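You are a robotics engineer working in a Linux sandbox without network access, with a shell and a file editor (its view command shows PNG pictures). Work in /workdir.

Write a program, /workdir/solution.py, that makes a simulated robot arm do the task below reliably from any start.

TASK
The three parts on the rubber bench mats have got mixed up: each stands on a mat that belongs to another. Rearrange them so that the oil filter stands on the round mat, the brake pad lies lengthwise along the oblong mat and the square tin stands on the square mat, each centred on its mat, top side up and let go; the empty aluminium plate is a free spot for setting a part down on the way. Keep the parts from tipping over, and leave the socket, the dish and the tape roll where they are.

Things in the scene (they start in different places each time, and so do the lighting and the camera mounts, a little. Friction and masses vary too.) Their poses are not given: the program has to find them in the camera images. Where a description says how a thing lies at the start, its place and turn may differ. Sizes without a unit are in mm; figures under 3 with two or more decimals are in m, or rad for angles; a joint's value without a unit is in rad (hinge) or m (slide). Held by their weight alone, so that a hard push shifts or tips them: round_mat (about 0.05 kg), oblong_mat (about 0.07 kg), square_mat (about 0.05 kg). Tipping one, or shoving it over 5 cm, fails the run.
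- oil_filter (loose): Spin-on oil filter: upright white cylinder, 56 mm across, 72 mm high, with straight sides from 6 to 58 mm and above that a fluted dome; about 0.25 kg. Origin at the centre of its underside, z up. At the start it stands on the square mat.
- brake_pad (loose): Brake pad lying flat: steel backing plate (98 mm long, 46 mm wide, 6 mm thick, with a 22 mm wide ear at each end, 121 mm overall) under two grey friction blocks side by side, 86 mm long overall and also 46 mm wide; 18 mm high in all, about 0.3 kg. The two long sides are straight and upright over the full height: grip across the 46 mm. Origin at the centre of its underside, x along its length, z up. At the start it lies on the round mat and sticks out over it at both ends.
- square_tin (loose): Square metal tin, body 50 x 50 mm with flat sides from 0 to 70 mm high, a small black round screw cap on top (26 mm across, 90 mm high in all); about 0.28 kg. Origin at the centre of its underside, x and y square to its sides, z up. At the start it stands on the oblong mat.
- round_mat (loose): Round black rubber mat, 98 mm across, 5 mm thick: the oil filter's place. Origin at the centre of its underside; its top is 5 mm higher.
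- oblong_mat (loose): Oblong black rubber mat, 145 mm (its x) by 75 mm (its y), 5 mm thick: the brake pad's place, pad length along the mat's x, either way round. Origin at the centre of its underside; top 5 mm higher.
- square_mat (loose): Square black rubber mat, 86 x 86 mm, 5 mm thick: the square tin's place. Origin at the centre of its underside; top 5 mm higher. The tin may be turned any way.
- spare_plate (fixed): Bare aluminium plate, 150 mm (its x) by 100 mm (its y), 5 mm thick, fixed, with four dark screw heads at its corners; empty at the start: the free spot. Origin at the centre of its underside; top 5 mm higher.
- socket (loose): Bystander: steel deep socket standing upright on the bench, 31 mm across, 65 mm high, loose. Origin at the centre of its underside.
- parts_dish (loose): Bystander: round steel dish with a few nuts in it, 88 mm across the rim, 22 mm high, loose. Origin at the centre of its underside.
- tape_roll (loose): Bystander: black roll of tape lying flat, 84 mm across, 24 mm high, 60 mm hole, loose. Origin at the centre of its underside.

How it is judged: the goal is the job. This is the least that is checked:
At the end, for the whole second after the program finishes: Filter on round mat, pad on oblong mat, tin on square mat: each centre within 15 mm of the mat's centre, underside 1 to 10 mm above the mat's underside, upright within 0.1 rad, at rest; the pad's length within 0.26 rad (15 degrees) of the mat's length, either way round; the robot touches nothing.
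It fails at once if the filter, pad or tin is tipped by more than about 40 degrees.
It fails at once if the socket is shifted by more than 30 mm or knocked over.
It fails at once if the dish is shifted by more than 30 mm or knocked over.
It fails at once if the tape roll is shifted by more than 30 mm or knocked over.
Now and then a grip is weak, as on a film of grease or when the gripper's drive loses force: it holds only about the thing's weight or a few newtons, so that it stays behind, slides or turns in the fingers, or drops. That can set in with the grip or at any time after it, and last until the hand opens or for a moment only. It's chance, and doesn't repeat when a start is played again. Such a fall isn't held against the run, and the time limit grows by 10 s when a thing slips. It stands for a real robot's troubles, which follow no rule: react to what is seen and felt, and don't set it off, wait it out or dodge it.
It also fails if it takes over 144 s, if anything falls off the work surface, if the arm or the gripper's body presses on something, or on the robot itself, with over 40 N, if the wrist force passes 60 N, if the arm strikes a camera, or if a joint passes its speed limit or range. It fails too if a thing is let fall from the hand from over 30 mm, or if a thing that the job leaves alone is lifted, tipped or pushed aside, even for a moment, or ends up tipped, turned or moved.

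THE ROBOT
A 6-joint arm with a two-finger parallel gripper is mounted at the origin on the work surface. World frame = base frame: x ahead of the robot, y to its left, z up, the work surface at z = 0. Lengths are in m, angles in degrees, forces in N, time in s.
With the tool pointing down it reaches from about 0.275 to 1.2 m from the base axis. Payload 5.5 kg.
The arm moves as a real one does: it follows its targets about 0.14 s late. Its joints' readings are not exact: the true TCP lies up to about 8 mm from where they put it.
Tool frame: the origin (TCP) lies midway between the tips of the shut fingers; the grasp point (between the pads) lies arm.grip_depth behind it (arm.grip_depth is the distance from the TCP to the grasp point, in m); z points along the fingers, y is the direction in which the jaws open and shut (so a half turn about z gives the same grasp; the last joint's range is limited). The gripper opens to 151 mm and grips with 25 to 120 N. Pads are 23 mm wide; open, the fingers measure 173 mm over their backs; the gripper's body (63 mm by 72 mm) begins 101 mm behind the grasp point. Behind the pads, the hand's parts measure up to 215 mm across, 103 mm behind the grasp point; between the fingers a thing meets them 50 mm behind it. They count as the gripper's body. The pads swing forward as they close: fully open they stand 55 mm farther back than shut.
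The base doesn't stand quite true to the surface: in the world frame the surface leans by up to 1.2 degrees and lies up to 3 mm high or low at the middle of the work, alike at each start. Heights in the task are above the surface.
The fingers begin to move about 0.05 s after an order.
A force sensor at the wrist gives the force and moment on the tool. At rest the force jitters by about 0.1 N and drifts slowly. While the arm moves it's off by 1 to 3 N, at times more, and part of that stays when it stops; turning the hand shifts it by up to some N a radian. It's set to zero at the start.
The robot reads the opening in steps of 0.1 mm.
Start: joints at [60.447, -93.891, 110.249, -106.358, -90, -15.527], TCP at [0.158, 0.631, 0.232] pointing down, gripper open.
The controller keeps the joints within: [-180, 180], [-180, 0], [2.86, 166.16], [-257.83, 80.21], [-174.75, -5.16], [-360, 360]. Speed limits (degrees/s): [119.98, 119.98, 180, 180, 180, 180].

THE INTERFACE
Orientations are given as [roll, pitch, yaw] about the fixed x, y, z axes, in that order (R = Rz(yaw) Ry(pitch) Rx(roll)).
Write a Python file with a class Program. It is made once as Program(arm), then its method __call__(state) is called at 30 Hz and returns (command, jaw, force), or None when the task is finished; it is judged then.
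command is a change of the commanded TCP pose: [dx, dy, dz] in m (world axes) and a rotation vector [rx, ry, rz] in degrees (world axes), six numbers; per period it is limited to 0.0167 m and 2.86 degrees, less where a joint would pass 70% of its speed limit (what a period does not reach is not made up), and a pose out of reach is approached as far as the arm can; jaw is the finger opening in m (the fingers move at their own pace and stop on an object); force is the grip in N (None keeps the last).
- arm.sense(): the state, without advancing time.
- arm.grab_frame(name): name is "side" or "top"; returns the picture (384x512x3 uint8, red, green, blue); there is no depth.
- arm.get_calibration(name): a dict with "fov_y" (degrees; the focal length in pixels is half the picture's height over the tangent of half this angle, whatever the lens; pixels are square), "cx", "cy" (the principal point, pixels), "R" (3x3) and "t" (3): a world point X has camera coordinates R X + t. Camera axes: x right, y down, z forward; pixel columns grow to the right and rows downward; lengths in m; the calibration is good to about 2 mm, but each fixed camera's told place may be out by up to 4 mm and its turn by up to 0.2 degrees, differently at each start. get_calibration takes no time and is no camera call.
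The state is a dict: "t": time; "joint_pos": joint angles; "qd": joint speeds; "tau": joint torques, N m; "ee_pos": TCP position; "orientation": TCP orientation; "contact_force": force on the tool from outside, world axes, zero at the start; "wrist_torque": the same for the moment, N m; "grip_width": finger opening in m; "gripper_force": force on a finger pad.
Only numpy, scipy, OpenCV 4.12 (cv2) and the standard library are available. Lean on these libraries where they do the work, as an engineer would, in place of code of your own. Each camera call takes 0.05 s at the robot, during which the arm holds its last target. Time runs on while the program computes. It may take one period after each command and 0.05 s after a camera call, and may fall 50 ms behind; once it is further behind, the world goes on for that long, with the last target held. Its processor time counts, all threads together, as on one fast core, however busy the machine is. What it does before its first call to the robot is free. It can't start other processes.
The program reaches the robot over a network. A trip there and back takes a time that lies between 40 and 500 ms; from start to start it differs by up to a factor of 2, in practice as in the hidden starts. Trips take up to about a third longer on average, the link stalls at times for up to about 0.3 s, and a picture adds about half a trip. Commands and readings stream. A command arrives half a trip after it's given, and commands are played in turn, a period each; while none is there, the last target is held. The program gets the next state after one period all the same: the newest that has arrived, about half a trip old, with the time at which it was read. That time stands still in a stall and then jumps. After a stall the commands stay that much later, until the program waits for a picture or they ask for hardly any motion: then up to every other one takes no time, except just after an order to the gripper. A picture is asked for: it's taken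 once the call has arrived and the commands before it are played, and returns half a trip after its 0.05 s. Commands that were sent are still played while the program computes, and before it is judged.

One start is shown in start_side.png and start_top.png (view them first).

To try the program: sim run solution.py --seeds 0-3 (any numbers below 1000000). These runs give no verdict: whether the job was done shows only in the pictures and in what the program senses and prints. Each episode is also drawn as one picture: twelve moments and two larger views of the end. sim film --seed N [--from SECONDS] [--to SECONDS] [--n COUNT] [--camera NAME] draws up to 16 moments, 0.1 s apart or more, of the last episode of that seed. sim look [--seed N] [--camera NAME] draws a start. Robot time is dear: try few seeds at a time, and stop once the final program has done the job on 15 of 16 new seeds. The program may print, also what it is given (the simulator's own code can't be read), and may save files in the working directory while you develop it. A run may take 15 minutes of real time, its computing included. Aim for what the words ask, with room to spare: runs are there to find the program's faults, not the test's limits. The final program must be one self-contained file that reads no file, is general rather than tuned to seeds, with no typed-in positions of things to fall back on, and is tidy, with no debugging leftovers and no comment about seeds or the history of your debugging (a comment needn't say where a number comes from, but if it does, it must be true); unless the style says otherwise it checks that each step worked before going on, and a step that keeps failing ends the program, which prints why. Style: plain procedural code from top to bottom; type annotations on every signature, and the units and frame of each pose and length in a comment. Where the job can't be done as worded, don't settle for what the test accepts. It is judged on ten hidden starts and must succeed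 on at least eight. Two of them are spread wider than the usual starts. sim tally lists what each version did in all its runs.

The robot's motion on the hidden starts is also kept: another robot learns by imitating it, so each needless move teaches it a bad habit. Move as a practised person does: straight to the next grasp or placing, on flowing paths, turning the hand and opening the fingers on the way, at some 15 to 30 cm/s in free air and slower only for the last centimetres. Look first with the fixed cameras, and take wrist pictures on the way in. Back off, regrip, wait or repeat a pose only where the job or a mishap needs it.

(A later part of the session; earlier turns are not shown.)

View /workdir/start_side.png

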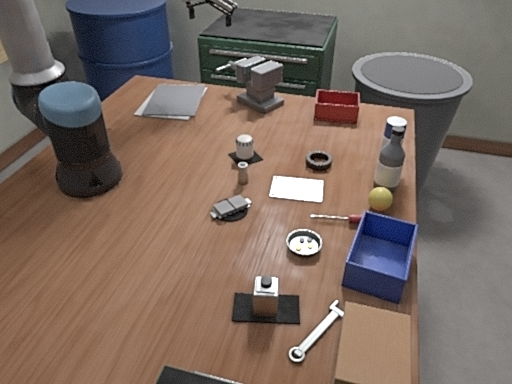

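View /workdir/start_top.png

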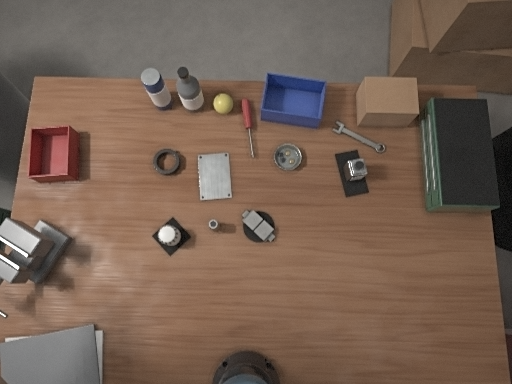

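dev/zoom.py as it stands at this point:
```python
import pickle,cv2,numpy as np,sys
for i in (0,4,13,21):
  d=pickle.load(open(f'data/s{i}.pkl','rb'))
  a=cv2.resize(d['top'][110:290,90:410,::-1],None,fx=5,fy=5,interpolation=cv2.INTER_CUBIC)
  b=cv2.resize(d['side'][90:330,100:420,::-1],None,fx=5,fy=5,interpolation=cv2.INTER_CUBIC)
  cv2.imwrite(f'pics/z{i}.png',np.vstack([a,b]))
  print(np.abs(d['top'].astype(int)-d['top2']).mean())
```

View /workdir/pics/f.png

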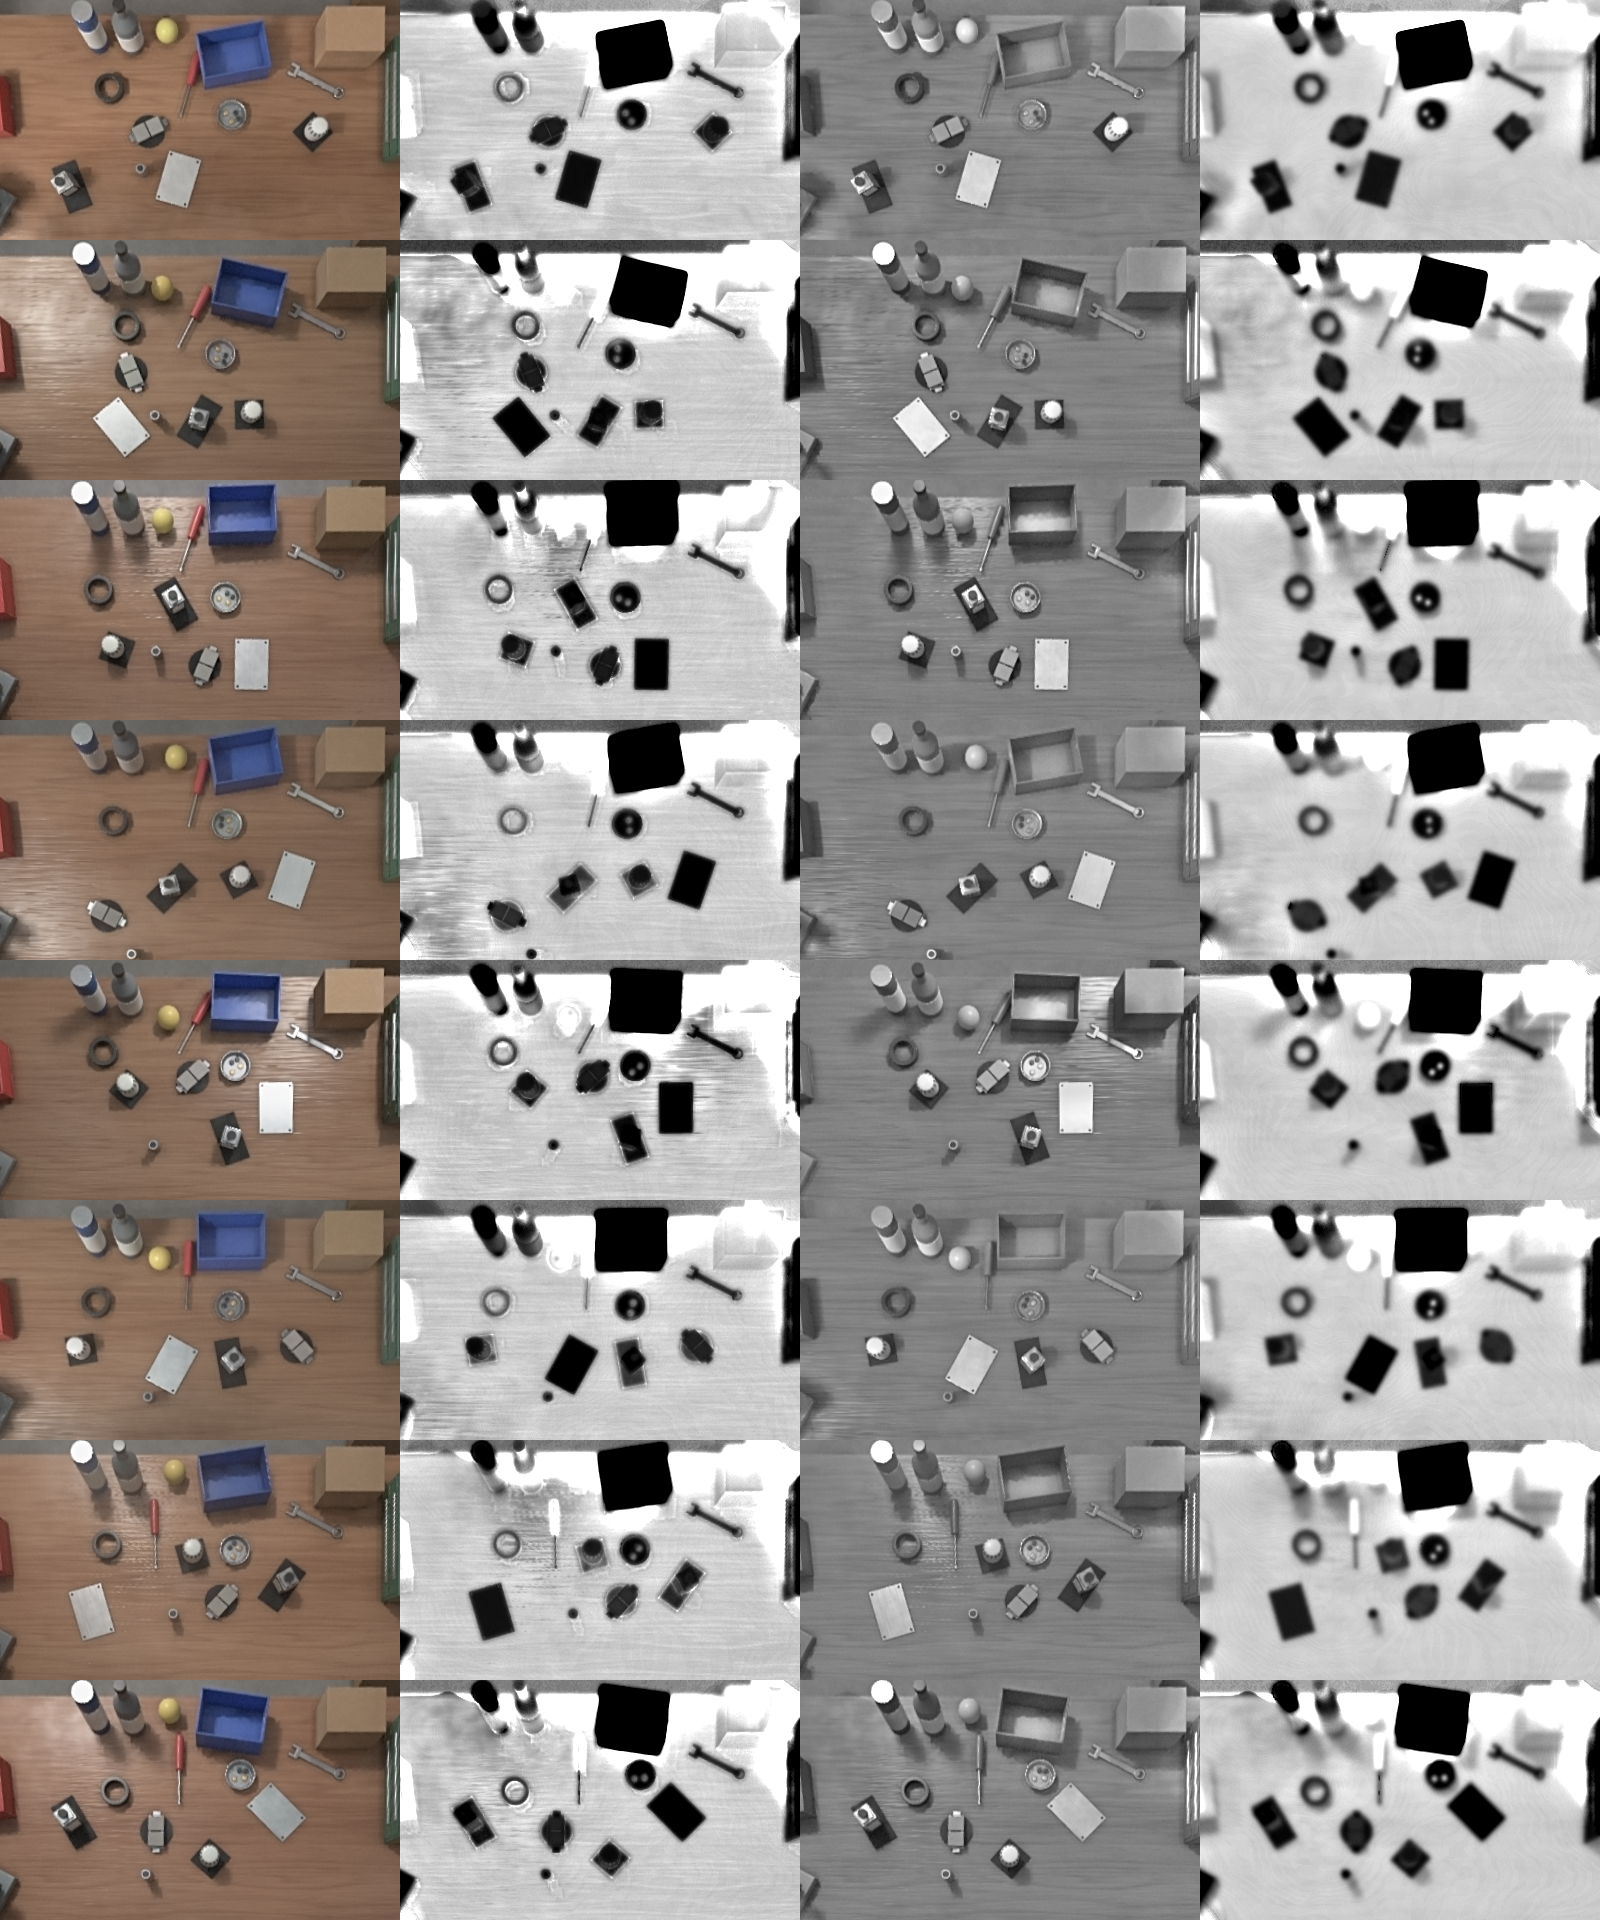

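```bash
cd /workdir; cat > dev/vision.py <<'E'
from __future__ import annotations

from typing import Any, Generator, NamedTuple

import cv2
import numpy as np
from scipy import ndimage
from scipy.spatial.transform import Rotation

cv2.setNumThreads(1)

Array = np.ndarray
Poses = dict[str, Array]  # name -> [x, y, z, yaw] of the thing's origin, world frame, m and rad

# ---------------------------------------------------------------- the things

SURFACE = np.array([0.0, 0.0, 0.0])
MAT_TOP = 0.005  # m, top of a mat or of the plate above the surface


class Solid(NamedTuple):
    """An upright box or cylinder; lengths in m, in the frame of the thing it is part of."""
    half_x: float  # half length, or the radius
    half_y: float  # half width; 0 for a cylinder
    bottom: float
    top: float
    tone: int  # -1 darker than what is around it, +1 lighter, 0 either
    x: float = 0.0  # centre along the thing's x


SHAPES = {
    "filter": [Solid(0.028, 0, 0, 0.058, 1), Solid(0.023, 0, 0.058, 0.068, 1)],
    "pad": [Solid(0.049, 0.023, 0, 0.006, 0), Solid(0.0605, 0.011, 0, 0.006, 0),
            Solid(0.0205, 0.023, 0.006, 0.018, 1, -0.0225), Solid(0.0205, 0.023, 0.006, 0.018, 1, 0.0225)],
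    "tin": [Solid(0.025, 0.025, 0, 0.072, 0), Solid(0.013, 0, 0.076, 0.090, -1)],
    "round_mat": [Solid(0.049, 0, 0, 0.005, -1)],
    "oblong_mat": [Solid(0.0725, 0.0375, 0, 0.005, -1)],
    "square_mat": [Solid(0.043, 0.043, 0, 0.005, -1)],
    "plate": [Solid(0.075, 0.050, 0, 0.005, 0)],
    "socket": [Solid(0.0155, 0, 0, 0.065, 0), Solid(0.010, 0, 0.064, 0.065, -1)],
    "dish": [Solid(0.044, 0, 0.019, 0.022, 0)],
    "tape": [Solid(0.042, 0, 0, 0.024, -1)],
}
PERIOD = {"pad": np.pi, "oblong_mat": np.pi, "plate": np.pi, "tin": np.pi / 2, "square_mat": np.pi / 2}  # rad
START_MAT = {"filter": "square_mat", "pad": "round_mat", "tin": "oblong_mat"}
HOME_MAT = {"filter": "round_mat", "pad": "oblong_mat", "tin": "square_mat"}
SPOTS = ("plate", "oblong_mat", "round_mat", "square_mat")
BYSTANDERS = ("dish", "tape", "socket")


def surface_z(x: Array | float, y: Array | float) -> Array | float:
    """Height of the work surface at x, y; m, world frame."""
    return SURFACE[0] * x + SURFACE[1] * y + SURFACE[2]


def turn(yaw: float) -> Array:
    """3x3 rotation about z by yaw (rad)."""
    c, s = np.cos(yaw), np.sin(yaw)
    return np.array([[c, -s, 0], [s, c, 0], [0, 0, 1]])


def wrap(angle: float, period: float) -> float:
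    """The angle (rad) brought within half a period (rad) of zero."""
    return (angle + period / 2) % period - period / 2


def gap_to(solid: Solid, points: Array) -> Array:
    """Level distance (m, negative inside) from points (m, the thing's frame) to the solid's outline."""
    x, y = points[..., 0] - solid.x, points[..., 1]
    if solid.half_y == 0:
        return np.hypot(x, y) - solid.half_x
    dx, dy = np.abs(x) - solid.half_x, np.abs(y) - solid.half_y
    return np.hypot(np.maximum(dx, 0), np.maximum(dy, 0)) + np.minimum(np.maximum(dx, dy), 0)


def local(pose: Array, points: Array) -> Array:
    """World points (m) in the frame of a thing at pose."""
    return (points - pose[:3]) @ turn(pose[3])


# ---------------------------------------------------------------- seeing

CELL = 0.003  # m, side of a cell of the plan view
PLAN_X, PLAN_Y = np.meshgrid(np.arange(0.20, 1.02, CELL), np.arange(-0.65, 0.65, CELL), indexing="ij")  # m, world


class View(NamedTuple):
    """One picture, prepared for matching."""
    matrix: Array  # 3x4, world (m) to pixels
    eye: Array  # the camera's place; m, world frame
    cues: Array  # per pixel: how grey (not wood-coloured), how dark and how light it is, each 0 to 1
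    slope: Array  # per pixel: gradient of the log brightness along columns and rows


def make_view(picture: Array, calibration: dict[str, Any], shift: Array) -> View:
    """Prepare a picture; shift (m, world frame) corrects the camera's told place."""
    focal = picture.shape[0] / 2 / np.tan(np.radians(calibration["fov_y"]) / 2)
    lens = np.array([[focal, 0, calibration["cx"] - PP], [0, focal, calibration["cy"] - PP], [0, 0, 1]])
    rotation = np.asarray(calibration["R"])
    eye = -rotation.T @ calibration["t"] + shift
    rgb = picture.astype(np.float32)
    brightness, warmth = rgb.mean(axis=2), rgb[..., 0] - rgb[..., 2]
    woody = ((warmth > 0.25 * brightness) & (warmth < 0.8 * brightness)).astype(np.float32)
    share = cv2.blur(woody, (61, 61)) + 1e-3
    wood = [(cv2.blur(c * woody, (61, 61)) + 1e-3 * np.median(c[woody > 0])) / share for c in (brightness, warmth)]
    grey = np.clip((0.85 - warmth / wood[1]) / 0.55, 0, 1)
    light = np.clip((brightness / wood[0] - 0.65) / 0.3, 0, 1)
    level = cv2.GaussianBlur(np.log(brightness + 40), (0, 0), 0.7)
    slope = np.dstack(np.gradient(level)[::-1])
    cues = np.dstack([grey, grey * (1 - light), grey * light]).astype(np.float32)
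    return View(lens @ np.c_[rotation, -rotation @ eye], eye, cues, slope)
PP=0.0

def project(view: View, points: Array) -> Array:
    """Pixels (column, row) of world points (m)."""
    image = points @ view.matrix[:, :3].T + view.matrix[:, 3]
    return (image[..., :2] / image[..., 2:]).astype(np.float32)


def plan_view(view: View, height: float) -> Array:
    """The view's cues as they fall on a level at height (m) above the surface, per plan cell."""
    pixels = project(view, np.dstack([PLAN_X, PLAN_Y, surface_z(PLAN_X, PLAN_Y) + height]))
    return cv2.remap(view.cues, pixels, None, cv2.INTER_LINEAR)


def template(name: str, yaw: float) -> Array:
    """Weights on the cues that favour the thing, seen from above and turned by yaw (rad)."""
    solid = SHAPES[name][0]
    cells = int((np.hypot(solid.half_x, solid.half_y) + 0.018) / CELL)
    x, y = np.mgrid[-cells:cells + 1, -cells:cells + 1] * CELL
    points = np.dstack([x, y, 0 * x]) @ turn(yaw)
    gap, radius = gap_to(solid, points), np.hypot(x, y)
    grey, dark, light = range(3)
    around = (grey, -1, (gap > 0.004) & (gap < 0.016))
    areas = {
        "plate": [(light, 1, gap < -0.003), (light, 1, (gap < -0.003) & (gap > -0.012)), around],
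        "oblong_mat": [(grey, 1, gap < -0.003), (dark, 1, (gap < -0.003) & (radius > 0.05)), around],
        "square_mat": [(dark, 1, (gap < -0.003) & (radius > 0.038)), (light, 1, radius < 0.022), around],
        "round_mat": [(dark, 1, (gap < -0.003) & (np.abs(points[..., 1]) > 0.03)),
                      (light, 1, gap_to(Solid(0.048, 0.016, 0, 0, 0), points) < 0),
                      (grey, -1, around[2] & (np.abs(points[..., 1]) > 0.02))],
        "dish": [(grey, 1, gap < -0.003), (light, 1, gap < -0.003), around],
        "tape": [(dark, 1, (gap < -0.002) & (radius > 0.031)), (grey, -1, radius < 0.018), around],
        "socket": [(grey, 1, gap < -0.002), (light, 0.5, (gap < 0) & (radius > 0.01)), (dark, 0.5, radius < 0.007),
                   (grey, -1, (gap > 0.007) & (gap < 0.018))],
    }[name]
    weights = np.zeros(x.shape + (3,), np.float32)
    for cue, weight, area in areas:
        weights[area, cue] += weight / area.sum()
    return weights / sum(max(weight, 0) for _, weight, _ in areas)


def find_things(top: View) -> Poses:
    """Rough poses of mats, plate and bystanders in the start scene; things not found are left out."""
    found: Poses = {}
    taken = np.zeros(PLAN_X.shape, bool)
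    for name in SPOTS + BYSTANDERS:
        cues = plan_view(top, SHAPES[name][0].top)
        period = np.pi if name == "round_mat" else PERIOD.get(name, 0.1)
        yaws = np.arange(0, period - 0.01, np.pi / 12)
        scores = np.array([match(cues, template(name, yaw)) for yaw in yaws])
        scores[:, taken] = -1
        k, i, j = np.unravel_index(scores.argmax(), scores.shape)
        x, y = PLAN_X[i, j], PLAN_Y[i, j]
        found[name] = np.array([x, y, surface_z(x, y), yaws[k]])
        taken |= gap_to(SHAPES[name][0], local(found[name], np.dstack([PLAN_X, PLAN_Y, PLAN_X]))) < 0.02
        s2=scores.copy(); s2[:,taken]=-1
        DBG[name]=(scores.max(),s2.max())
    return found
DBG={}

def match(cues: Array, weights: Array) -> Array:
    """The weighted sum of the cues around each plan cell."""
    margin = len(weights) // 2
    return np.pad(cv2.matchTemplate(cues, weights, cv2.TM_CCORR), margin, constant_values=-1)


def edge_points(solid: Solid, eye: Array) -> tuple[Array, Array, Array]:
    """Points (m) on the edges that face a camera at eye (m), their tangents and outward normals; thing's frame."""
    if solid.half_y == 0:
        angle = np.linspace(0, 2 * np.pi, max(20, int(solid.half_x * 1500)), endpoint=False)
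        normals = np.c_[np.cos(angle), np.sin(angle), 0 * angle]
        ring = normals * solid.half_x
        side = np.array([-eye[1], eye[0], 0]) / np.hypot(eye[0], eye[1])
        posts = [(sign * side * solid.half_x, sign * side) for sign in (-1, 1)]
    else:
        corners = np.array([[1, -1, 0], [1, 1, 0], [-1, 1, 0], [-1, -1, 0]]) * [solid.half_x, solid.half_y, 0]
        outward = np.array([[1.0, 0, 0], [0, 1, 0], [-1, 0, 0], [0, -1, 0]])
        sides = [np.linspace(a, b, int(np.linalg.norm(b - a) / 0.004) + 2)[1:-1]
                 for a, b in zip(corners, np.roll(corners, -1, axis=0))]
        ring = np.vstack(sides)
        normals = np.repeat(outward, [len(s) for s in sides], axis=0)
        seen = np.sum(outward * (eye - corners), axis=1) > 0
        posts = [(corners[k], outward[k] + outward[k - 1]) for k in range(4) if seen[k] != seen[k - 1]]
    tangents = np.cross([0, 0, 1], normals)
    front = np.sum(normals * (eye - ring), axis=1) > 0
    thin = solid.top - solid.bottom < 0.007
    upper = ~front if thin or solid.half_y == 0 else np.ones_like(front)
    edges = [(ring[upper] + [0, 0, solid.top], tangents[upper], normals[upper]),
             (ring[front] + [0, 0, solid.bottom], tangents[front], normals[front])]
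    heights = np.arange(solid.bottom + 0.004, solid.top - 0.003, 0.004 / np.hypot(*eye[:2]) * np.linalg.norm(eye))
    for post, normal in posts:
        edges.append((post + np.outer(heights, [0, 0, 1]), np.tile([0, 0, 1], (len(heights), 1)),
                      np.tile(normal, (len(heights), 1))))
    points, tangents, normals = (np.vstack(e) for e in zip(*edges))
    return points + [solid.x, 0, 0], tangents, normals


def hidden(points: Array, eye: Array, name: str, pose: Array, margin: float) -> Array:
    """Which world points (m) the thing, grown by margin (m), hides from a camera at eye (m, world)."""
    points, eye = local(pose, points), local(pose, eye)
    result = np.zeros(len(points), bool)
    for solid in SHAPES[name]:
        heights = np.linspace(solid.bottom, solid.top, 2 + int((solid.top - solid.bottom) / 0.01))[:, None]
        along = (heights - points[:, 2]) / (eye[2] - points[:, 2])
        inside = gap_to(solid, points + along[..., None] * (eye - points)) < margin
        result |= np.any(inside & (along > -1e-6), axis=0)
    return result


def visible_edges(view: View, name: str, pose: Array, others: Poses) -> tuple[Array, Array, Array]:
    """The thing's edge points in sight (m, world), their outward unit normals in the picture and their tones."""
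    edges = [edge_points(solid, local(pose, view.eye)) for solid in SHAPES[name]]
    tones = np.repeat([solid.tone for solid in SHAPES[name]], [len(e[0]) for e in edges])
    points, tangents, normals = (np.vstack(e) @ turn(pose[3]).T for e in zip(*edges))
    points = points + pose[:3]
    keep = ~hidden(points, view.eye, name, pose, -0.001) | (name == "socket")
    for other, other_pose in others.items():
        if other != name and other not in SPOTS and np.linalg.norm(other_pose[:2] - pose[:2]) < 0.25:
            keep &= ~hidden(points, view.eye, other, other_pose, 0.003)
    points, pixels = points[keep], project(view, points[keep])
    across = (project(view, points + 0.01 * tangents[keep]) - pixels)[:, ::-1] * [1, -1]
    across *= np.sign(np.sum(across * (project(view, points + 0.01 * normals[keep]) - pixels), axis=1))[:, None]
    return points, across / (np.linalg.norm(across, axis=1, keepdims=True) + 1e-9), tones[keep]


def edge_scores(views: list[View], name: str, pose: Array, shifts: Array, others: Poses) -> Array:
    """How well (0 to 1) the thing's edges fit the pictures at pose plus each of the shifts (m, world)."""
    total, count = np.zeros(len(shifts)), 1
    for view in views:
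        points, across, tones = visible_edges(view, name, pose, others)
        if len(points) == 0:
            continue
        pixels = project(view, points) + (project(view, pose[:3] + shifts) - project(view, pose[:3]))[:, None]
        slope = cv2.remap(view.slope, pixels, None, cv2.INTER_LINEAR)
        step = np.einsum("spk,pk->sp", slope, across)
        stray = np.abs(np.einsum("spk,pk->sp", slope, across[:, ::-1] * [1, -1]))
        contrast = np.maximum(np.where(tones == 0, np.abs(step), -tones * step) - 0.5 * stray, 0)
        total += np.sum(contrast / (contrast + 0.08), axis=1)
        count += len(points)
    return total / count


def fit(views: list[View], name: str, guess: Array, reach: float, swing: float, others: Poses) -> tuple[Array, float]:
    """The pose within reach (m) and swing (rad) of guess that best fits the pictures, and its score."""
    pose, score = guess, 0.0
    for step, yaw_step in ((0.002, 0.1), (0.0007, 0.035), (0.0003, 0.012)):
        span = np.arange(-round(reach / step), round(reach / step) + 1) * step
        dx, dy = (a.ravel() for a in np.meshgrid(span, span))
        shifts = np.c_[dx, dy, surface_z(dx, dy) - surface_z(0, 0)]
        turns = round(swing / yaw_step) if name in PERIOD else 0
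        trials = [pose + [0, 0, 0, k * yaw_step] for k in range(-turns, turns + 1)]
        scores = np.array([edge_scores(views, name, trial, shifts, others) for trial in trials])
        k, s = np.unravel_index(scores.argmax(), scores.shape)
        pose, score = trials[k] + np.append(shifts[s], 0), float(scores[k, s])
        reach, swing = 1.5 * step, 0.7 * yaw_step
    return pose, score
E
cat > dev/tv.py <<'E'
import sys,pickle,time; sys.path.insert(0,'dev')
from vision import *
import vision
np.set_printoptions(precision=3,suppress=True,linewidth=200)
rows=[];R=[]
for i in range(24):
    d=pickle.load(open(f'data/s{i}.pkl','rb')); t0=time.time()
    V=[make_view(d[n],d[n+'_cal'],np.zeros(3)) for n in('top','side')]
    P=find_things(V[0]); t1=time.time()
    print(i,' '.join(f'{k[:4]} {a:.2f}/{b:.2f}' for k,(a,b) in DBG.items()),round(t1-t0,2))
    S={}
    for p,m in START_MAT.items():
        P[p],S[p]=fit(V[:1],p,P[m]+[0,0,.005,0],.024,.8 if p=='tin' else .3,{})
    Q={}
    for n in SPOTS+BYSTANDERS:
        P[n],S[n]=fit(V[:1],n,P[n],.012,.2,P)
    for n in P:
        Q[n],s=fit(V[1:],n,P[n],.024,.2,P); S[n]=(S[n],s)
        R.append((i,n,P[n],Q[n],S[n]))
    print('   ',' '.join(f'{n[:4]} {(Q[n]-P[n])[0]*1e3:.0f},{(Q[n]-P[n])[1]*1e3:.0f},{np.degrees(Q[n]-P[n])[3]:.0f}({S[n][0]:.2f},{S[n][1]:.2f})' for n in P),round(time.time()-t1,2))
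    row=[]
    for v,c,PP_ in zip(V,('top','side'),(P,Q)):
        for n in ('filter','pad','tin','socket'):
            u=project(v,PP_[n][:3]+[0,0,.03]).astype(int)
            im=cv2.resize(cv2.getRectSubPix(d[c][...,::-1].copy(),(61,61) if c=='side' else (61,61),(float(u[0]),float(u[1]))),None,fx=4,fy=4,interpolation=cv2.INTER_CUBIC)
            for m in PP_:
                for q in project(v,visible_edges(v,m,PP_[m],PP_)[0]):
                    cv2.circle(im,tuple(np.round((q-u+30.5)*4-.5).astype(int).tolist()),1,(0,255,0) if m in START_MAT else (0,0,255),-1)
            row.append(im)
    rows.append(np.hstack(row))
for k in range(3): cv2.imwrite(f'pics/v{k}.png',np.vstack(rows[k*8:k*8+8]))
pickle.dump(R,open('data/R.pkl','wb'))
E
python3 dev/tv.py
```

View /workdir/pics/v0.png

```text
0 plat 0.96/0.55 oblo 0.86/0.57 roun 0.90/0.77 squa 0.88/0.55 dish 0.88/0.64 tape 0.86/0.08 sock 0.78/0.61 0.75
    plat -7,4,0(0.71,0.78) oblo -6,0,0(0.66,0.66) roun -6,1,0(0.68,0.69) squa -6,2,1(0.68,0.65) dish -7,6,0(0.42,0.59) tape -6,2,0(0.55,0.66) sock -6,5,0(0.38,0.34) filt -7,6,0(0.75,0.55) pad -6,4,-1(0.59,0.49) tin -4,-1,-5(0.60,0.45) 0.33
1 plat 0.93/0.64 oblo 0.93/0.47 roun 0.91/0.76 squa 0.88/0.51 dish 0.90/0.69 tape 0.84/0.07 sock 0.79/0.64 0.71
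    plat 3,-6,0(0.71,0.71) oblo 4,-9,1(0.71,0.73) roun 5,-10,0(0.70,0.61) squa 2,-8,0(0.67,0.68) dish 2,-5,0(0.37,0.59) tape 4,-8,0(0.51,0.66) sock 5,-9,0(0.40,0.38) filt 2,-2,0(0.74,0.60) pad 4,-8,3(0.61,0.45) tin 6,-7,-6(0.62,0.47) 0.32
2 plat 0.94/0.45 oblo 0.96/0.68 roun 0.92/0.72 squa 0.87/0.55 dish 0.80/0.54 tape 0.44/0.11 sock 0.71/0.66 0.72
    plat 3,-0,1(0.75,0.32) oblo 2,-2,-1(0.66,0.69) roun -0,-1,0(0.69,0.72) squa 0,2,-1(0.66,0.70) dish 0,8,0(0.47,0.52) tape 9,10,0(0.52,0.61) sock 2,-1,0(0.43,0.47) filt -1,7,0(0.75,0.64) pad 1,-2,-3(0.68,0.41) tin 3,-6,3(0.67,0.41) 0.35
3 plat 0.95/0.43 oblo 0.94/0.63 roun 0.90/0.75 squa 0.92/0.52 dish 0.81/0.58 tape 0.78/0.10 sock 0.73/0.67 0.7
    plat -4,3,-1(0.75,0.56) oblo -2,0,1(0.71,0.73) roun -8,5,0(0.70,0.44) squa -3,2,1(0.66,0.73) dish -6,10,0(0.40,0.68) tape -1,1,0(0.55,0.59) sock 6,-24,0(0.38,0.40) filt -3,4,0(0.77,0.48) pad -4,3,1(0.65,0.50) tin -1,-1,1(0.67,0.49) 0.32
4 plat 0.93/0.43 oblo 0.97/0.50 roun 0.93/0.77 squa 0.82/0.56 dish 0.82/0.69 tape 0.83/0.07 sock 0.81/0.61 0.7
    plat 2,4,0(0.65,0.36) oblo 0,3,0(0.72,0.69) roun -1,4,0(0.68,0.64) squa 1,4,-1(0.69,0.67) dish -10,-8,0(0.34,0.39) tape -2,6,0(0.58,0.65) sock -0,2,0(0.40,0.47) filt 0,7,0(0.73,0.49) pad -1,0,-2(0.57,0.43) tin 0,4,6(0.64,0.41) 0.3
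5 plat 0.95/0.55 oblo 0.93/0.55 roun 0.88/0.73 squa 0.80/0.54 dish 0.83/0.59 tape 0.88/0.08 sock 0.78/0.66 0.69
    plat -1,4,0(0.67,0.69) oblo -1,5,0(0.71,0.73) roun -1,3,0(0.70,0.73) squa -3,4,2(0.69,0.71) dish 3,-2,0(0.40,0.61) tape -3,-3,0(0.52,0.57) sock 5,-23,0(0.39,0.53) filt -5,15,0(0.72,0.34) pad 0,4,-1(0.59,0.53) tin -2,6,3(0.56,0.44) 0.31
6 plat 0.98/0.36 oblo 0.95/0.64 roun 0.93/0.71 squa 0.73/0.56 dish 0.78/0.55 tape 0.52/0.06 sock 0.68/0.65 0.69
    plat -2,5,0(0.71,0.60) oblo -3,5,1(0.72,0.68) roun 1,4,0(0.68,0.58) squa -3,4,-1(0.66,0.62) dish -10,-20,0(0.51,0.44) tape 12,8,0(0.52,0.62) sock -1,6,0(0.42,0.39) filt -4,12,0(0.72,0.54) pad -1,4,-1(0.69,0.52) tin -3,6,5(0.67,0.38) 0.33
7 plat 0.92/0.39 oblo 0.95/0.55 roun 0.93/0.72 squa 0.84/0.47 dish 0.90/0.71 tape 0.71/0.07 sock 0.77/0.66 0.68
    plat 7,1,0(0.53,0.43) oblo 3,6,1(0.64,0.73) roun 4,6,0(0.66,0.52) squa 1,5,0(0.61,0.70) dish 0,8,0(0.29,0.48) tape 3,6,0(0.50,0.69) sock 5,1,0(0.41,0.47) filt 0,10,0(0.71,0.55) pad 4,2,2(0.58,0.42) tin 1,8,-1(0.53,0.42) 0.32
8 plat 0.94/0.49 oblo 0.94/0.58 roun 0.96/0.71 squa 0.73/0.52 dish 0.89/0.71 tape 0.80/0.08 sock 0.83/0.66 0.69
    plat -4,-2,1(0.67,0.35) oblo -3,-2,1(0.70,0.66) roun 0,-5,0(0.70,0.64) squa -2,0,1(0.68,0.65) dish -3,2,0(0.52,0.51) tape -2,-5,0(0.42,0.57) sock -1,-4,0(0.46,0.41) filt -3,4,0(0.67,0.53) pad -1,-3,1(0.62,0.48) tin -3,2,1(0.66,0.43) 0.31
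9 plat 0.92/0.53 oblo 0.86/0.57 roun 0.90/0.73 squa 0.94/0.56 dish 0.87/0.60 tape 0.84/0.08 sock 0.78/0.66 0.71
    plat -11,4,1(0.65,0.67) oblo -11,3,1(0.67,0.58) roun -11,-1,0(0.65,0.58) squa -9,0,0(0.68,0.64) dish -11,5,0(0.44,0.52) tape -10,3,0(0.58,0.58) sock -1,-22,0(0.43,0.40) filt -10,5,0(0.77,0.30) pad -14,0,4(0.59,0.41) tin -10,2,2(0.54,0.35) 0.33
10 plat 0.94/0.48 oblo 0.95/0.51 roun 0.88/0.67 squa 0.75/0.49 dish 0.85/0.65 tape 0.73/0.06 sock 0.78/0.62 0.72
    plat -4,9,1(0.72,0.64) oblo -4,10,1(0.66,0.59) roun -4,12,0(0.65,0.64) squa -6,10,1(0.65,0.62) dish 0,6,0(0.34,0.43) tape -4,15,0(0.52,0.63) sock 4,-14,0(0.35,0.34) filt -9,22,0(0.67,0.39) pad -2,9,-2(0.53,0.42) tin -4,8,1(0.63,0.34) 0.32
11 plat 0.93/0.70 oblo 0.92/0.52 roun 0.95/0.73 squa 0.90/0.45 dish 0.91/0.69 tape 0.83/0.07 sock 0.79/0.61 0.71
    plat 3,4,1(0.51,0.57) oblo 3,5,-1(0.70,0.65) roun 4,2,0(0.71,0.60) squa 2,5,2(0.69,0.64) dish 1,8,0(0.50,0.50) tape 2,8,0(0.56,0.63) sock 2,6,0(0.39,0.32) filt 0,11,0(0.76,0.57) pad 3,3,-1(0.64,0.50) tin 6,2,-5(0.57,0.30) 0.32
12 plat 0.96/0.45 oblo 0.90/0.70 roun 0.95/0.69 squa 0.72/0.53 dish 0.85/0.70 tape 0.33/0.06 sock 0.83/0.65 0.71
    plat -10,1,1(0.74,0.37) oblo -8,0,0(0.69,0.69) roun -9,3,0(0.67,0.50) squa -5,1,1(0.65,0.65) dish -6,6,0(0.62,0.58) tape -2,-12,0(0.40,0.69) sock -6,-2,0(0.47,0.43) filt -6,5,0(0.69,0.67) pad -8,4,3(0.67,0.50) tin -9,1,-1(0.65,0.36) 0.32
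13 plat 0.95/0.53 oblo 0.94/0.59 roun 0.90/0.73 squa 0.88/0.49 dish 0.87/0.58 tape 0.65/0.08 sock 0.66/0.64 0.68
    plat -8,5,1(0.69,0.77) oblo -7,3,1(0.66,0.74) roun -8,2,0(0.67,0.59) squa -10,4,1(0.56,0.73) dish -8,11,0(0.44,0.64) tape -6,-6,0(0.45,0.57) sock 2,-20,0(0.41,0.38) filt -8,8,0(0.73,0.49) pad -7,3,4(0.60,0.41) tin -8,7,3(0.63,0.46) 0.32
14 plat 0.95/0.43 oblo 0.89/0.65 roun 0.89/0.68 squa 0.87/0.47 dish 0.84/0.65 tape 0.61/0.05 sock 0.65/0.62 0.72
    plat -3,3,0(0.74,0.50) oblo 1,-3,0(0.64,0.72) roun -1,1,0(0.57,0.72) squa -1,-2,-1(0.60,0.71) dish -4,4,0(0.55,0.52) tape -1,-1,0(0.45,0.70) sock -1,-2,0(0.39,0.42) filt -2,4,0(0.71,0.65) pad -1,1,-3(0.57,0.47) tin 2,-2,-2(0.48,0.41) 0.32
15 plat 0.96/0.35 oblo 0.95/0.64 roun 0.93/0.72 squa 0.78/0.54 dish 0.81/0.63 tape 0.62/0.08 sock 0.79/0.62 0.72
    plat -1,-1,1(0.73,0.46) oblo 2,-6,1(0.67,0.70) roun 1,-6,0(0.62,0.68) squa -1,-5,3(0.63,0.70) dish 2,-3,0(0.55,0.52) tape 10,-13,0(0.46,0.66) sock 1,-8,0(0.42,0.42) filt -1,0,0(0.72,0.63) pad 0,-3,-1(0.65,0.49) tin 2,-12,2(0.66,0.42) 0.34
16 plat 0.93/0.50 oblo 0.91/0.67 roun 0.94/0.78 squa 0.84/0.56 dish 0.85/0.69 tape 0.84/0.07 sock 0.81/0.59 0.7
    plat -0,-1,1(0.63,0.40) oblo 1,3,1(0.73,0.73) roun 1,1,0(0.72,0.70) squa -2,1,1(0.64,0.72) dish 8,-1,0(0.46,0.39) tape -0,3,0(0.53,0.72) sock 1,-2,0(0.41,0.50) filt -4,8,0(0.74,0.62) pad 2,0,1(0.68,0.49) tin 1,5,0(0.61,0.47) 0.32
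17 plat 0.96/0.55 oblo 0.91/0.54 roun 0.92/0.73 squa 0.78/0.56 dish 0.82/0.64 tape 0.69/0.07 sock 0.73/0.61 0.72
    plat 2,-1,0(0.68,0.74) oblo 2,-4,1(0.63,0.74) roun 2,-3,0(0.62,0.72) squa 2,-7,-1(0.59,0.69) dish 2,15,0(0.35,0.60) tape -0,1,0(0.43,0.59) sock 3,-8,0(0.36,0.38) filt 1,5,0(0.70,0.38) pad 3,-3,-1(0.58,0.48) tin 4,-4,-4(0.67,0.49) 0.34
18 plat 0.94/0.41 oblo 0.90/0.62 roun 0.93/0.73 squa 0.92/0.56 dish 0.84/0.70 tape 0.79/0.06 sock 0.83/0.64 0.71
    plat -5,15,1(0.63,0.33) oblo -2,6,1(0.71,0.72) roun -5,9,0(0.71,0.67) squa -4,5,0(0.68,0.73) dish -10,-1,0(0.32,0.46) tape -3,11,0(0.49,0.69) sock -2,7,0(0.40,0.53) filt -5,12,0(0.76,0.58) pad -4,10,4(0.63,0.48) tin -2,5,6(0.59,0.46) 0.32
19 plat 0.94/0.43 oblo 0.92/0.66 roun 0.90/0.72 squa 0.74/0.52 dish 0.84/0.68 tape 0.57/0.08 sock 0.76/0.59 0.69
    plat -3,1,1(0.68,0.45) oblo -2,-4,1(0.66,0.72) roun -0,0,0(0.66,0.74) squa -3,-1,1(0.71,0.73) dish 5,-23,0(0.40,0.40) tape -2,-1,0(0.43,0.72) sock -1,-3,0(0.37,0.42) filt -2,4,0(0.69,0.60) pad -0,0,-4(0.50,0.38) tin -2,-4,-1(0.67,0.51) 0.32
20 plat 0.96/0.51 oblo 0.97/0.53 roun 0.84/0.71 squa 0.94/0.52 dish 0.89/0.75 tape 0.72/0.06 sock 0.82/0.63 0.69
    plat -1,-1,2(0.68,0.26) oblo -0,-2,1(0.69,0.72) roun 1,1,0(0.61,0.64) squa 3,-3,0(0.71,0.71) dish -1,2,0(0.54,0.59) tape -2,-2,0(0.47,0.66) sock 2,-4,0(0.42,0.39) filt 0,1,0(0.76,0.54) pad 2,-1,1(0.57,0.48) tin 0,-1,-2(0.63,0.44) 0.32
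21 plat 0.96/0.30 oblo 0.90/0.67 roun 0.92/0.63 squa 0.67/0.56 dish 0.83/0.52 tape 0.45/0.09 sock 0.68/0.57 0.7
    plat -6,-11,0(0.66,0.45) oblo -5,-4,-1(0.68,0.71) roun -4,-8,0(0.64,0.66) squa -7,-4,1(0.63,0.70) dish -6,-2,0(0.47,0.46) tape 5,-2,0(0.46,0.69) sock -6,-7,0(0.36,0.50) filt -8,1,0(0.62,0.53) pad -4,-5,-1(0.63,0.55) tin -7,-7,1(0.56,0.44) 0.33
22 plat 0.97/0.46 oblo 0.89/0.65 roun 0.93/0.71 squa 0.87/0.38 dish 0.78/0.52 tape 0.42/0.09 sock 0.73/0.64 0.67
    plat -4,8,1(0.66,0.61) oblo -4,6,1(0.70,0.67) roun -3,7,0(0.61,0.48) squa -3,3,1(0.66,0.64) dish -4,9,0(0.56,0.54) tape 9,15,0(0.52,0.63) sock -4,4,0(0.40,0.41) filt -5,10,0(0.73,0.47) pad -4,8,1(0.61,0.37) tin -3,4,-1(0.60,0.35) 0.31
23 plat 0.91/0.34 oblo 0.87/0.66 roun 0.96/0.73 squa 0.78/0.61 dish 0.82/0.59 tape 0.79/0.10 sock 0.78/0.63 0.68
    plat -7,4,1(0.74,0.57) oblo -5,2,0(0.72,0.72) roun -6,0,0(0.65,0.64) squa -10,-0,3(0.65,0.66) dish -5,3,0(0.54,0.53) tape -8,2,0(0.50,0.66) sock -7,-0,0(0.41,0.37) filt -10,8,0(0.69,0.56) pad -6,2,1(0.56,0.54) tin -5,2,3(0.68,0.54) 0.31
```

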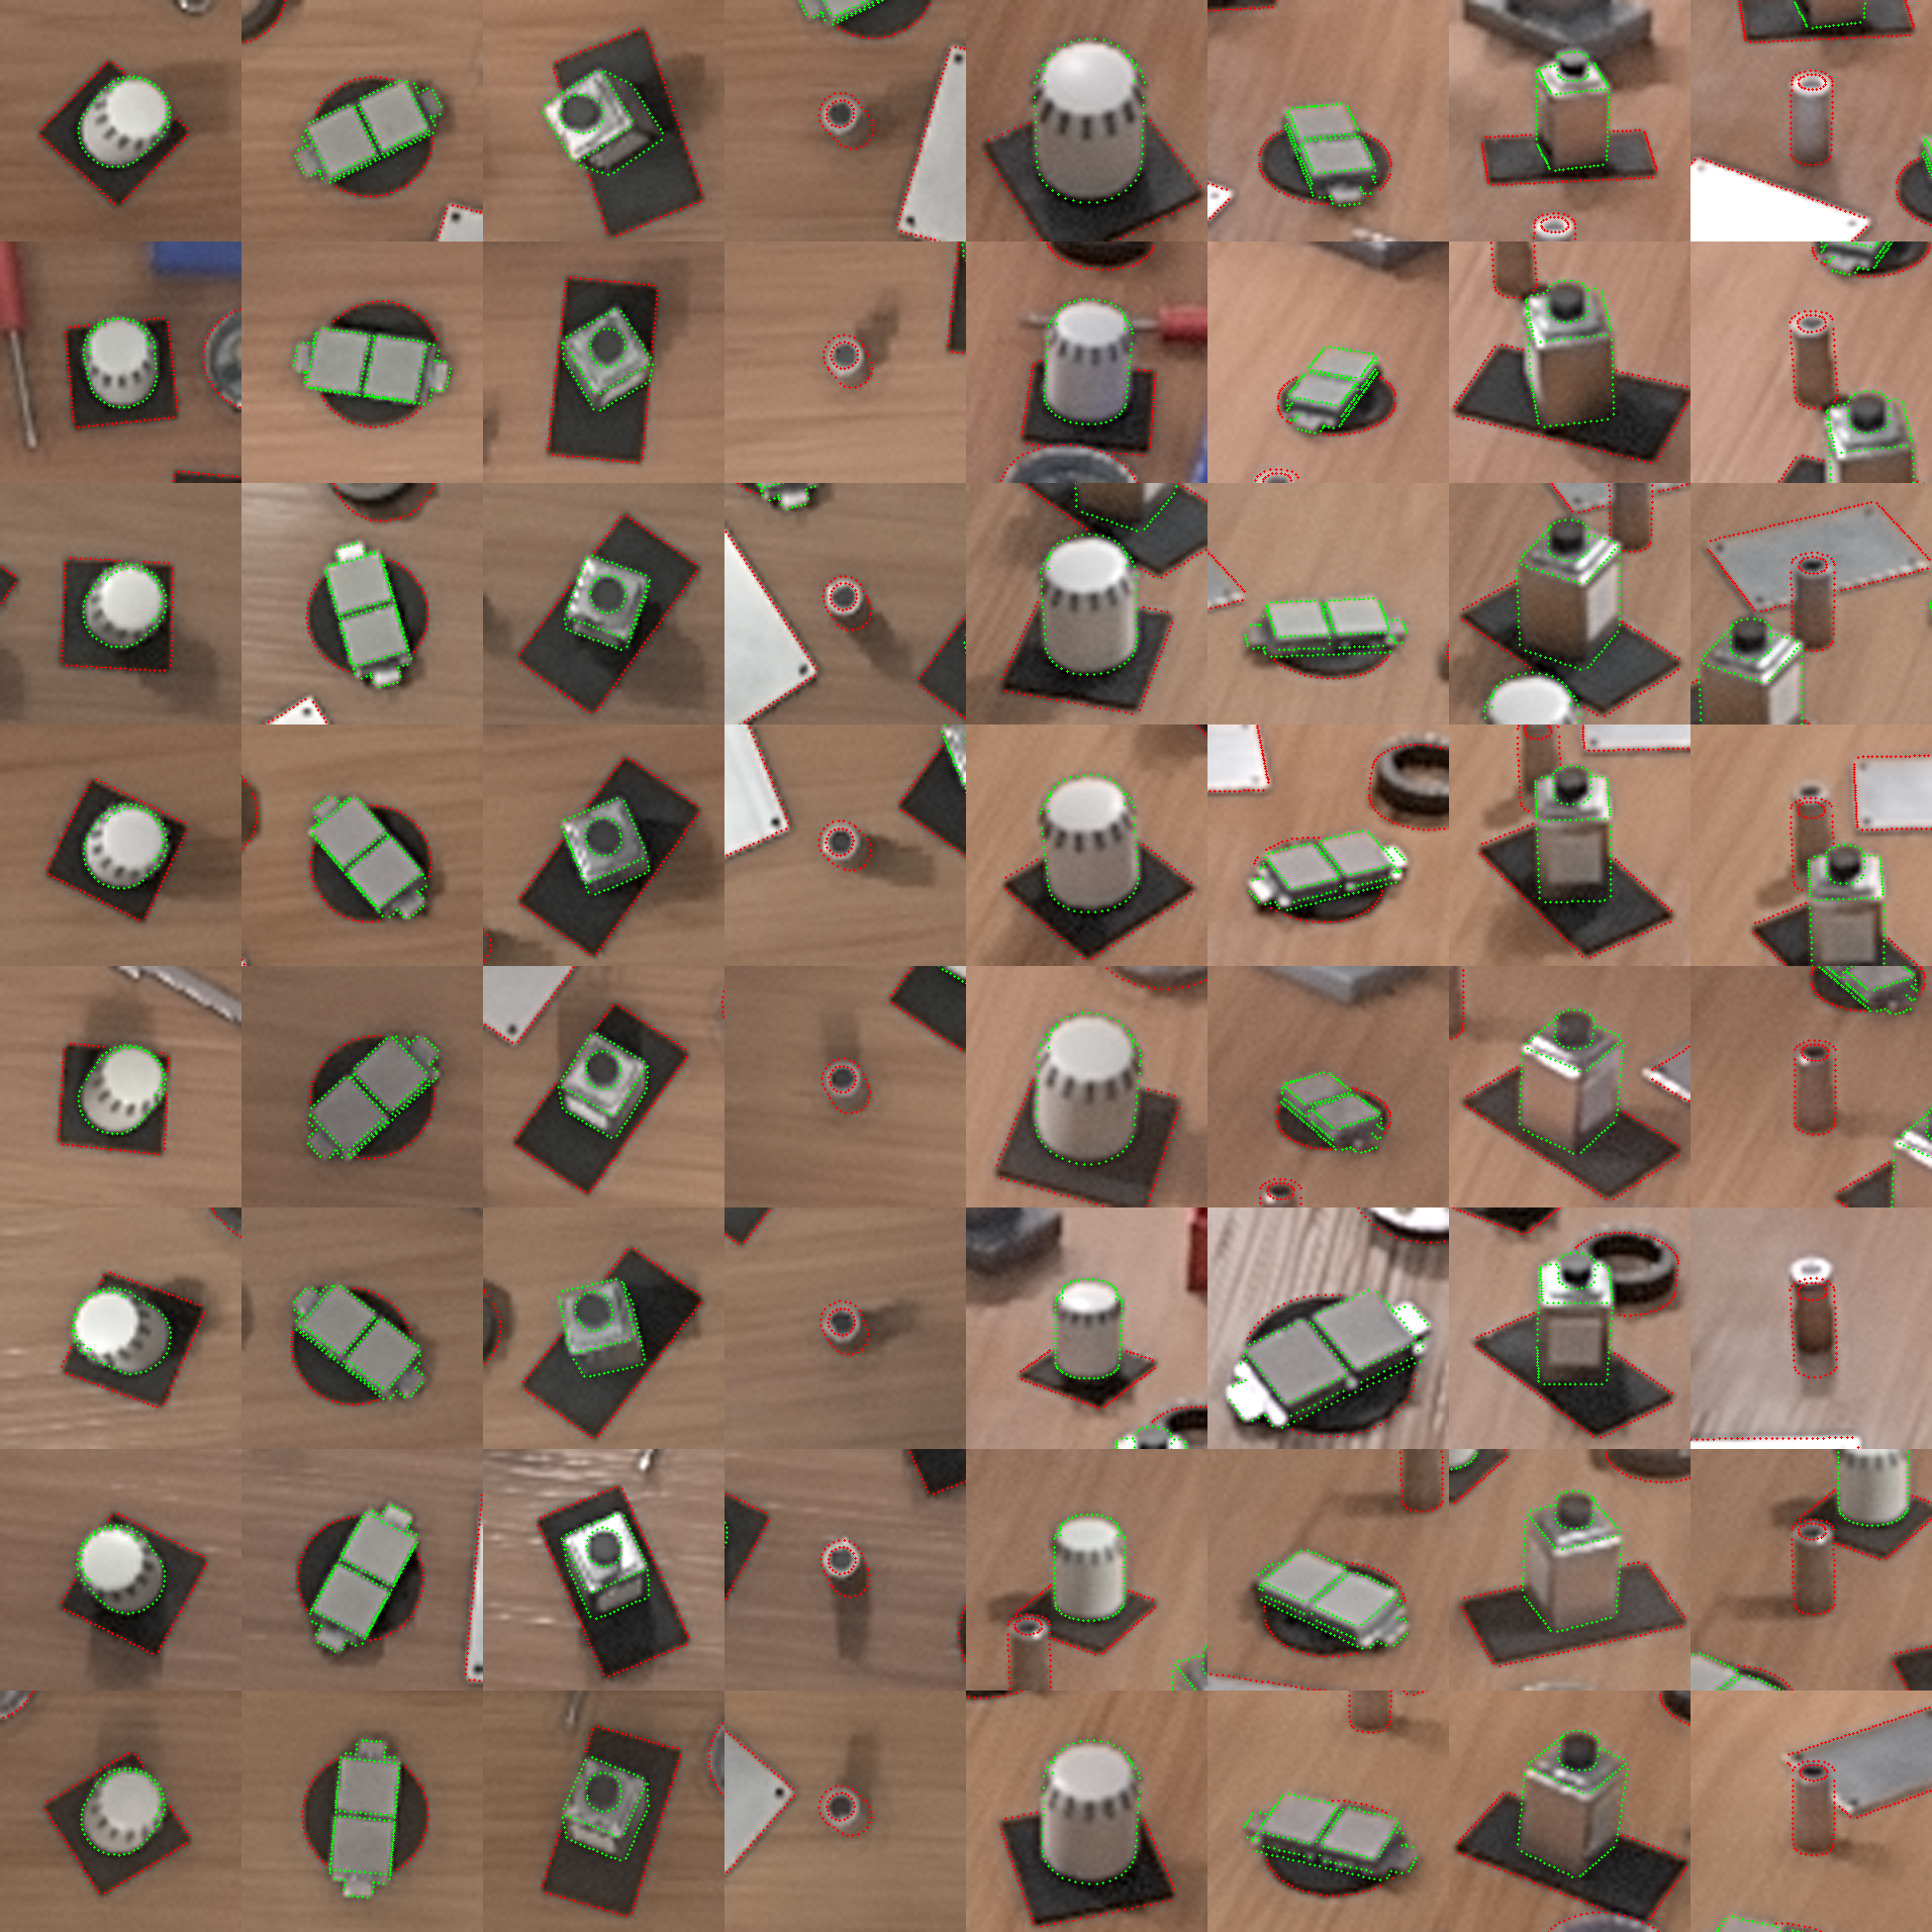

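```bash
cd /workdir; cat > dev/plane.py <<'E'
import sys,pickle; sys.path.insert(0,'dev')
from vision import *
import vision
np.set_printoptions(precision=4,suppress=True,linewidth=200)
R=pickle.load(open('data/R.pkl','rb'))
D=[pickle.load(open(f'data/s{i}.pkl','rb')) for i in range(24)]
eye=lambda c:-c['R'].T@c['t']
for names in (('oblong_mat','square_mat','round_mat'),('filter',),('pad',),('tin',)):
  A=[];b=[];miss=[]
  for i,n,p,q,s in R:
    if n not in names: continue
    e1,e2=eye(D[i]['top_cal']),eye(D[i]['side_cal'])
    d1=p[:3]-e1;d2=q[:3]-e2
    t=np.linalg.lstsq(np.c_[d1,-d2],e2-e1,rcond=None)[0]
    X1=e1+t[0]*d1;X2=e2+t[1]*d2
    A.append([X1[0]-.6,X1[1],1]);b.append(np.r_[(X1+X2)[2]/2-p[2],(X2-X1)[0]])
  A=np.array(A);b=np.array(b);c=np.linalg.lstsq(A,b,rcond=None)[0];print(names,c.T,(b-A@c).std(0))
  print(A[:,0].min()+.6,A[:,0].max()+.6,A[:,1].min(),A[:,1].max())
# shape tuning
V=[[make_view(d[n],d[n+'_cal'],np.zeros(3)) for n in('top','side')] for d in D[:12]]
def sc(name):
    o=[]
    for i,n,p,q,s in R:
        if n==name and i<12:
            a,sa=fit(V[i][:1],n,p,.004,.1,{});b,sb=fit(V[i][1:],n,q,.01,.1,{});o.append([sa,sb,(b-a)[1]*1e3])
    return np.mean(o,0)
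for r in (.021,.023,.025):
  for h in(.066,.069,.072,.075):
    SHAPES['filter']=[Solid(0.028, 0, 0, 0.058, 1), Solid(r, 0, 0.058, h, 1)];print(r,h,sc('filter'))
for w in(.024,.025,.026):
 for h in(.068,.070,.073):
    SHAPES['tin']=[Solid(w, w, 0, h, 0), Solid(0.013, 0, 0.078, 0.090, -1)];print(w,h,sc('tin'))
for t in (0,1):
 for b in(.074,.078,.082):
    SHAPES['tin']=[Solid(.025, .025, 0, .07, t), Solid(0.013, 0, b, 0.090, -1)];print(t,b,sc('tin'))
E
python3 dev/plane.py
```

```text
('oblong_mat', 'square_mat', 'round_mat') [[ 0.0036  0.0021  0.0017]
 [-0.0027 -0.002  -0.0015]] [0.0038 0.0031]
0.40403088850779423 0.6707246900681059 -0.38459690323097423 0.41680068461218006
('filter',) [[-0.022   0.0025  0.0046]
 [ 0.0002  0.0011 -0.0005]] [0.0033 0.0028]
0.4208791579684473 0.6654581393430599 -0.38345000093595816 0.3855548488938627
('pad',) [[ 0.0046  0.0054  0.0017]
 [-0.0008 -0.0055 -0.0007]] [0.0034 0.003 ]
0.4032487305272306 0.6506586154854096 -0.28854783725133604 0.37715158053917885
('tin',) [[ 0.0386  0.0073  0.0031]
 [ 0.0015 -0.0002 -0.001 ]] [0.0035 0.0033]
0.42128388507201775 0.6457753657718042 -0.3036258351035998 0.4165493288932132
0.021 0.066 [ 0.715   0.5306 10.0667]
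0.021 0.069 [0.7191 0.5073 8.9333]
0.021 0.072 [0.7211 0.4656 7.7333]
0.021 0.075 [0.721  0.4113 8.8167]
0.023 0.066 [0.7294 0.5225 9.0583]
0.023 0.069 [0.7291 0.4831 8.0333]
0.023 0.072 [0.726  0.4224 7.1167]
0.023 0.075 [0.7191 0.3852 9.8167]
0.025 0.066 [0.7301 0.4916 8.175 ]
0.025 0.069 [0.7235 0.4294 7.4333]
0.025 0.072 [0.7114 0.3752 7.3   ]
0.025 0.075 [ 0.6931  0.3674 10.5917]
0.024 0.068 [0.6332 0.432  1.525 ]
0.024 0.07 [0.6334 0.4193 0.4167]
0.024 0.073 [0.6314 0.4013 0.5417]
0.025 0.068 [0.6194 0.4334 2.275 ]
0.025 0.07 [0.6166 0.4202 0.675 ]
0.025 0.073 [0.6115 0.4003 0.4083]
0.026 0.068 [0.5888 0.4242 2.9333]
0.026 0.07 [0.585  0.4111 0.9917]
0.026 0.073 [0.5772 0.3871 0.175 ]
0 0.074 [0.6147 0.4139 2.6917]
0 0.078 [0.6166 0.4202 0.675 ]
0 0.082 [ 0.6169  0.4122 -0.0417]
1 0.074 [0.6102 0.3576 2.0833]
1 0.078 [0.6117 0.3662 0.6417]
1 0.082 [ 0.6116  0.3575 -0.25  ]
```

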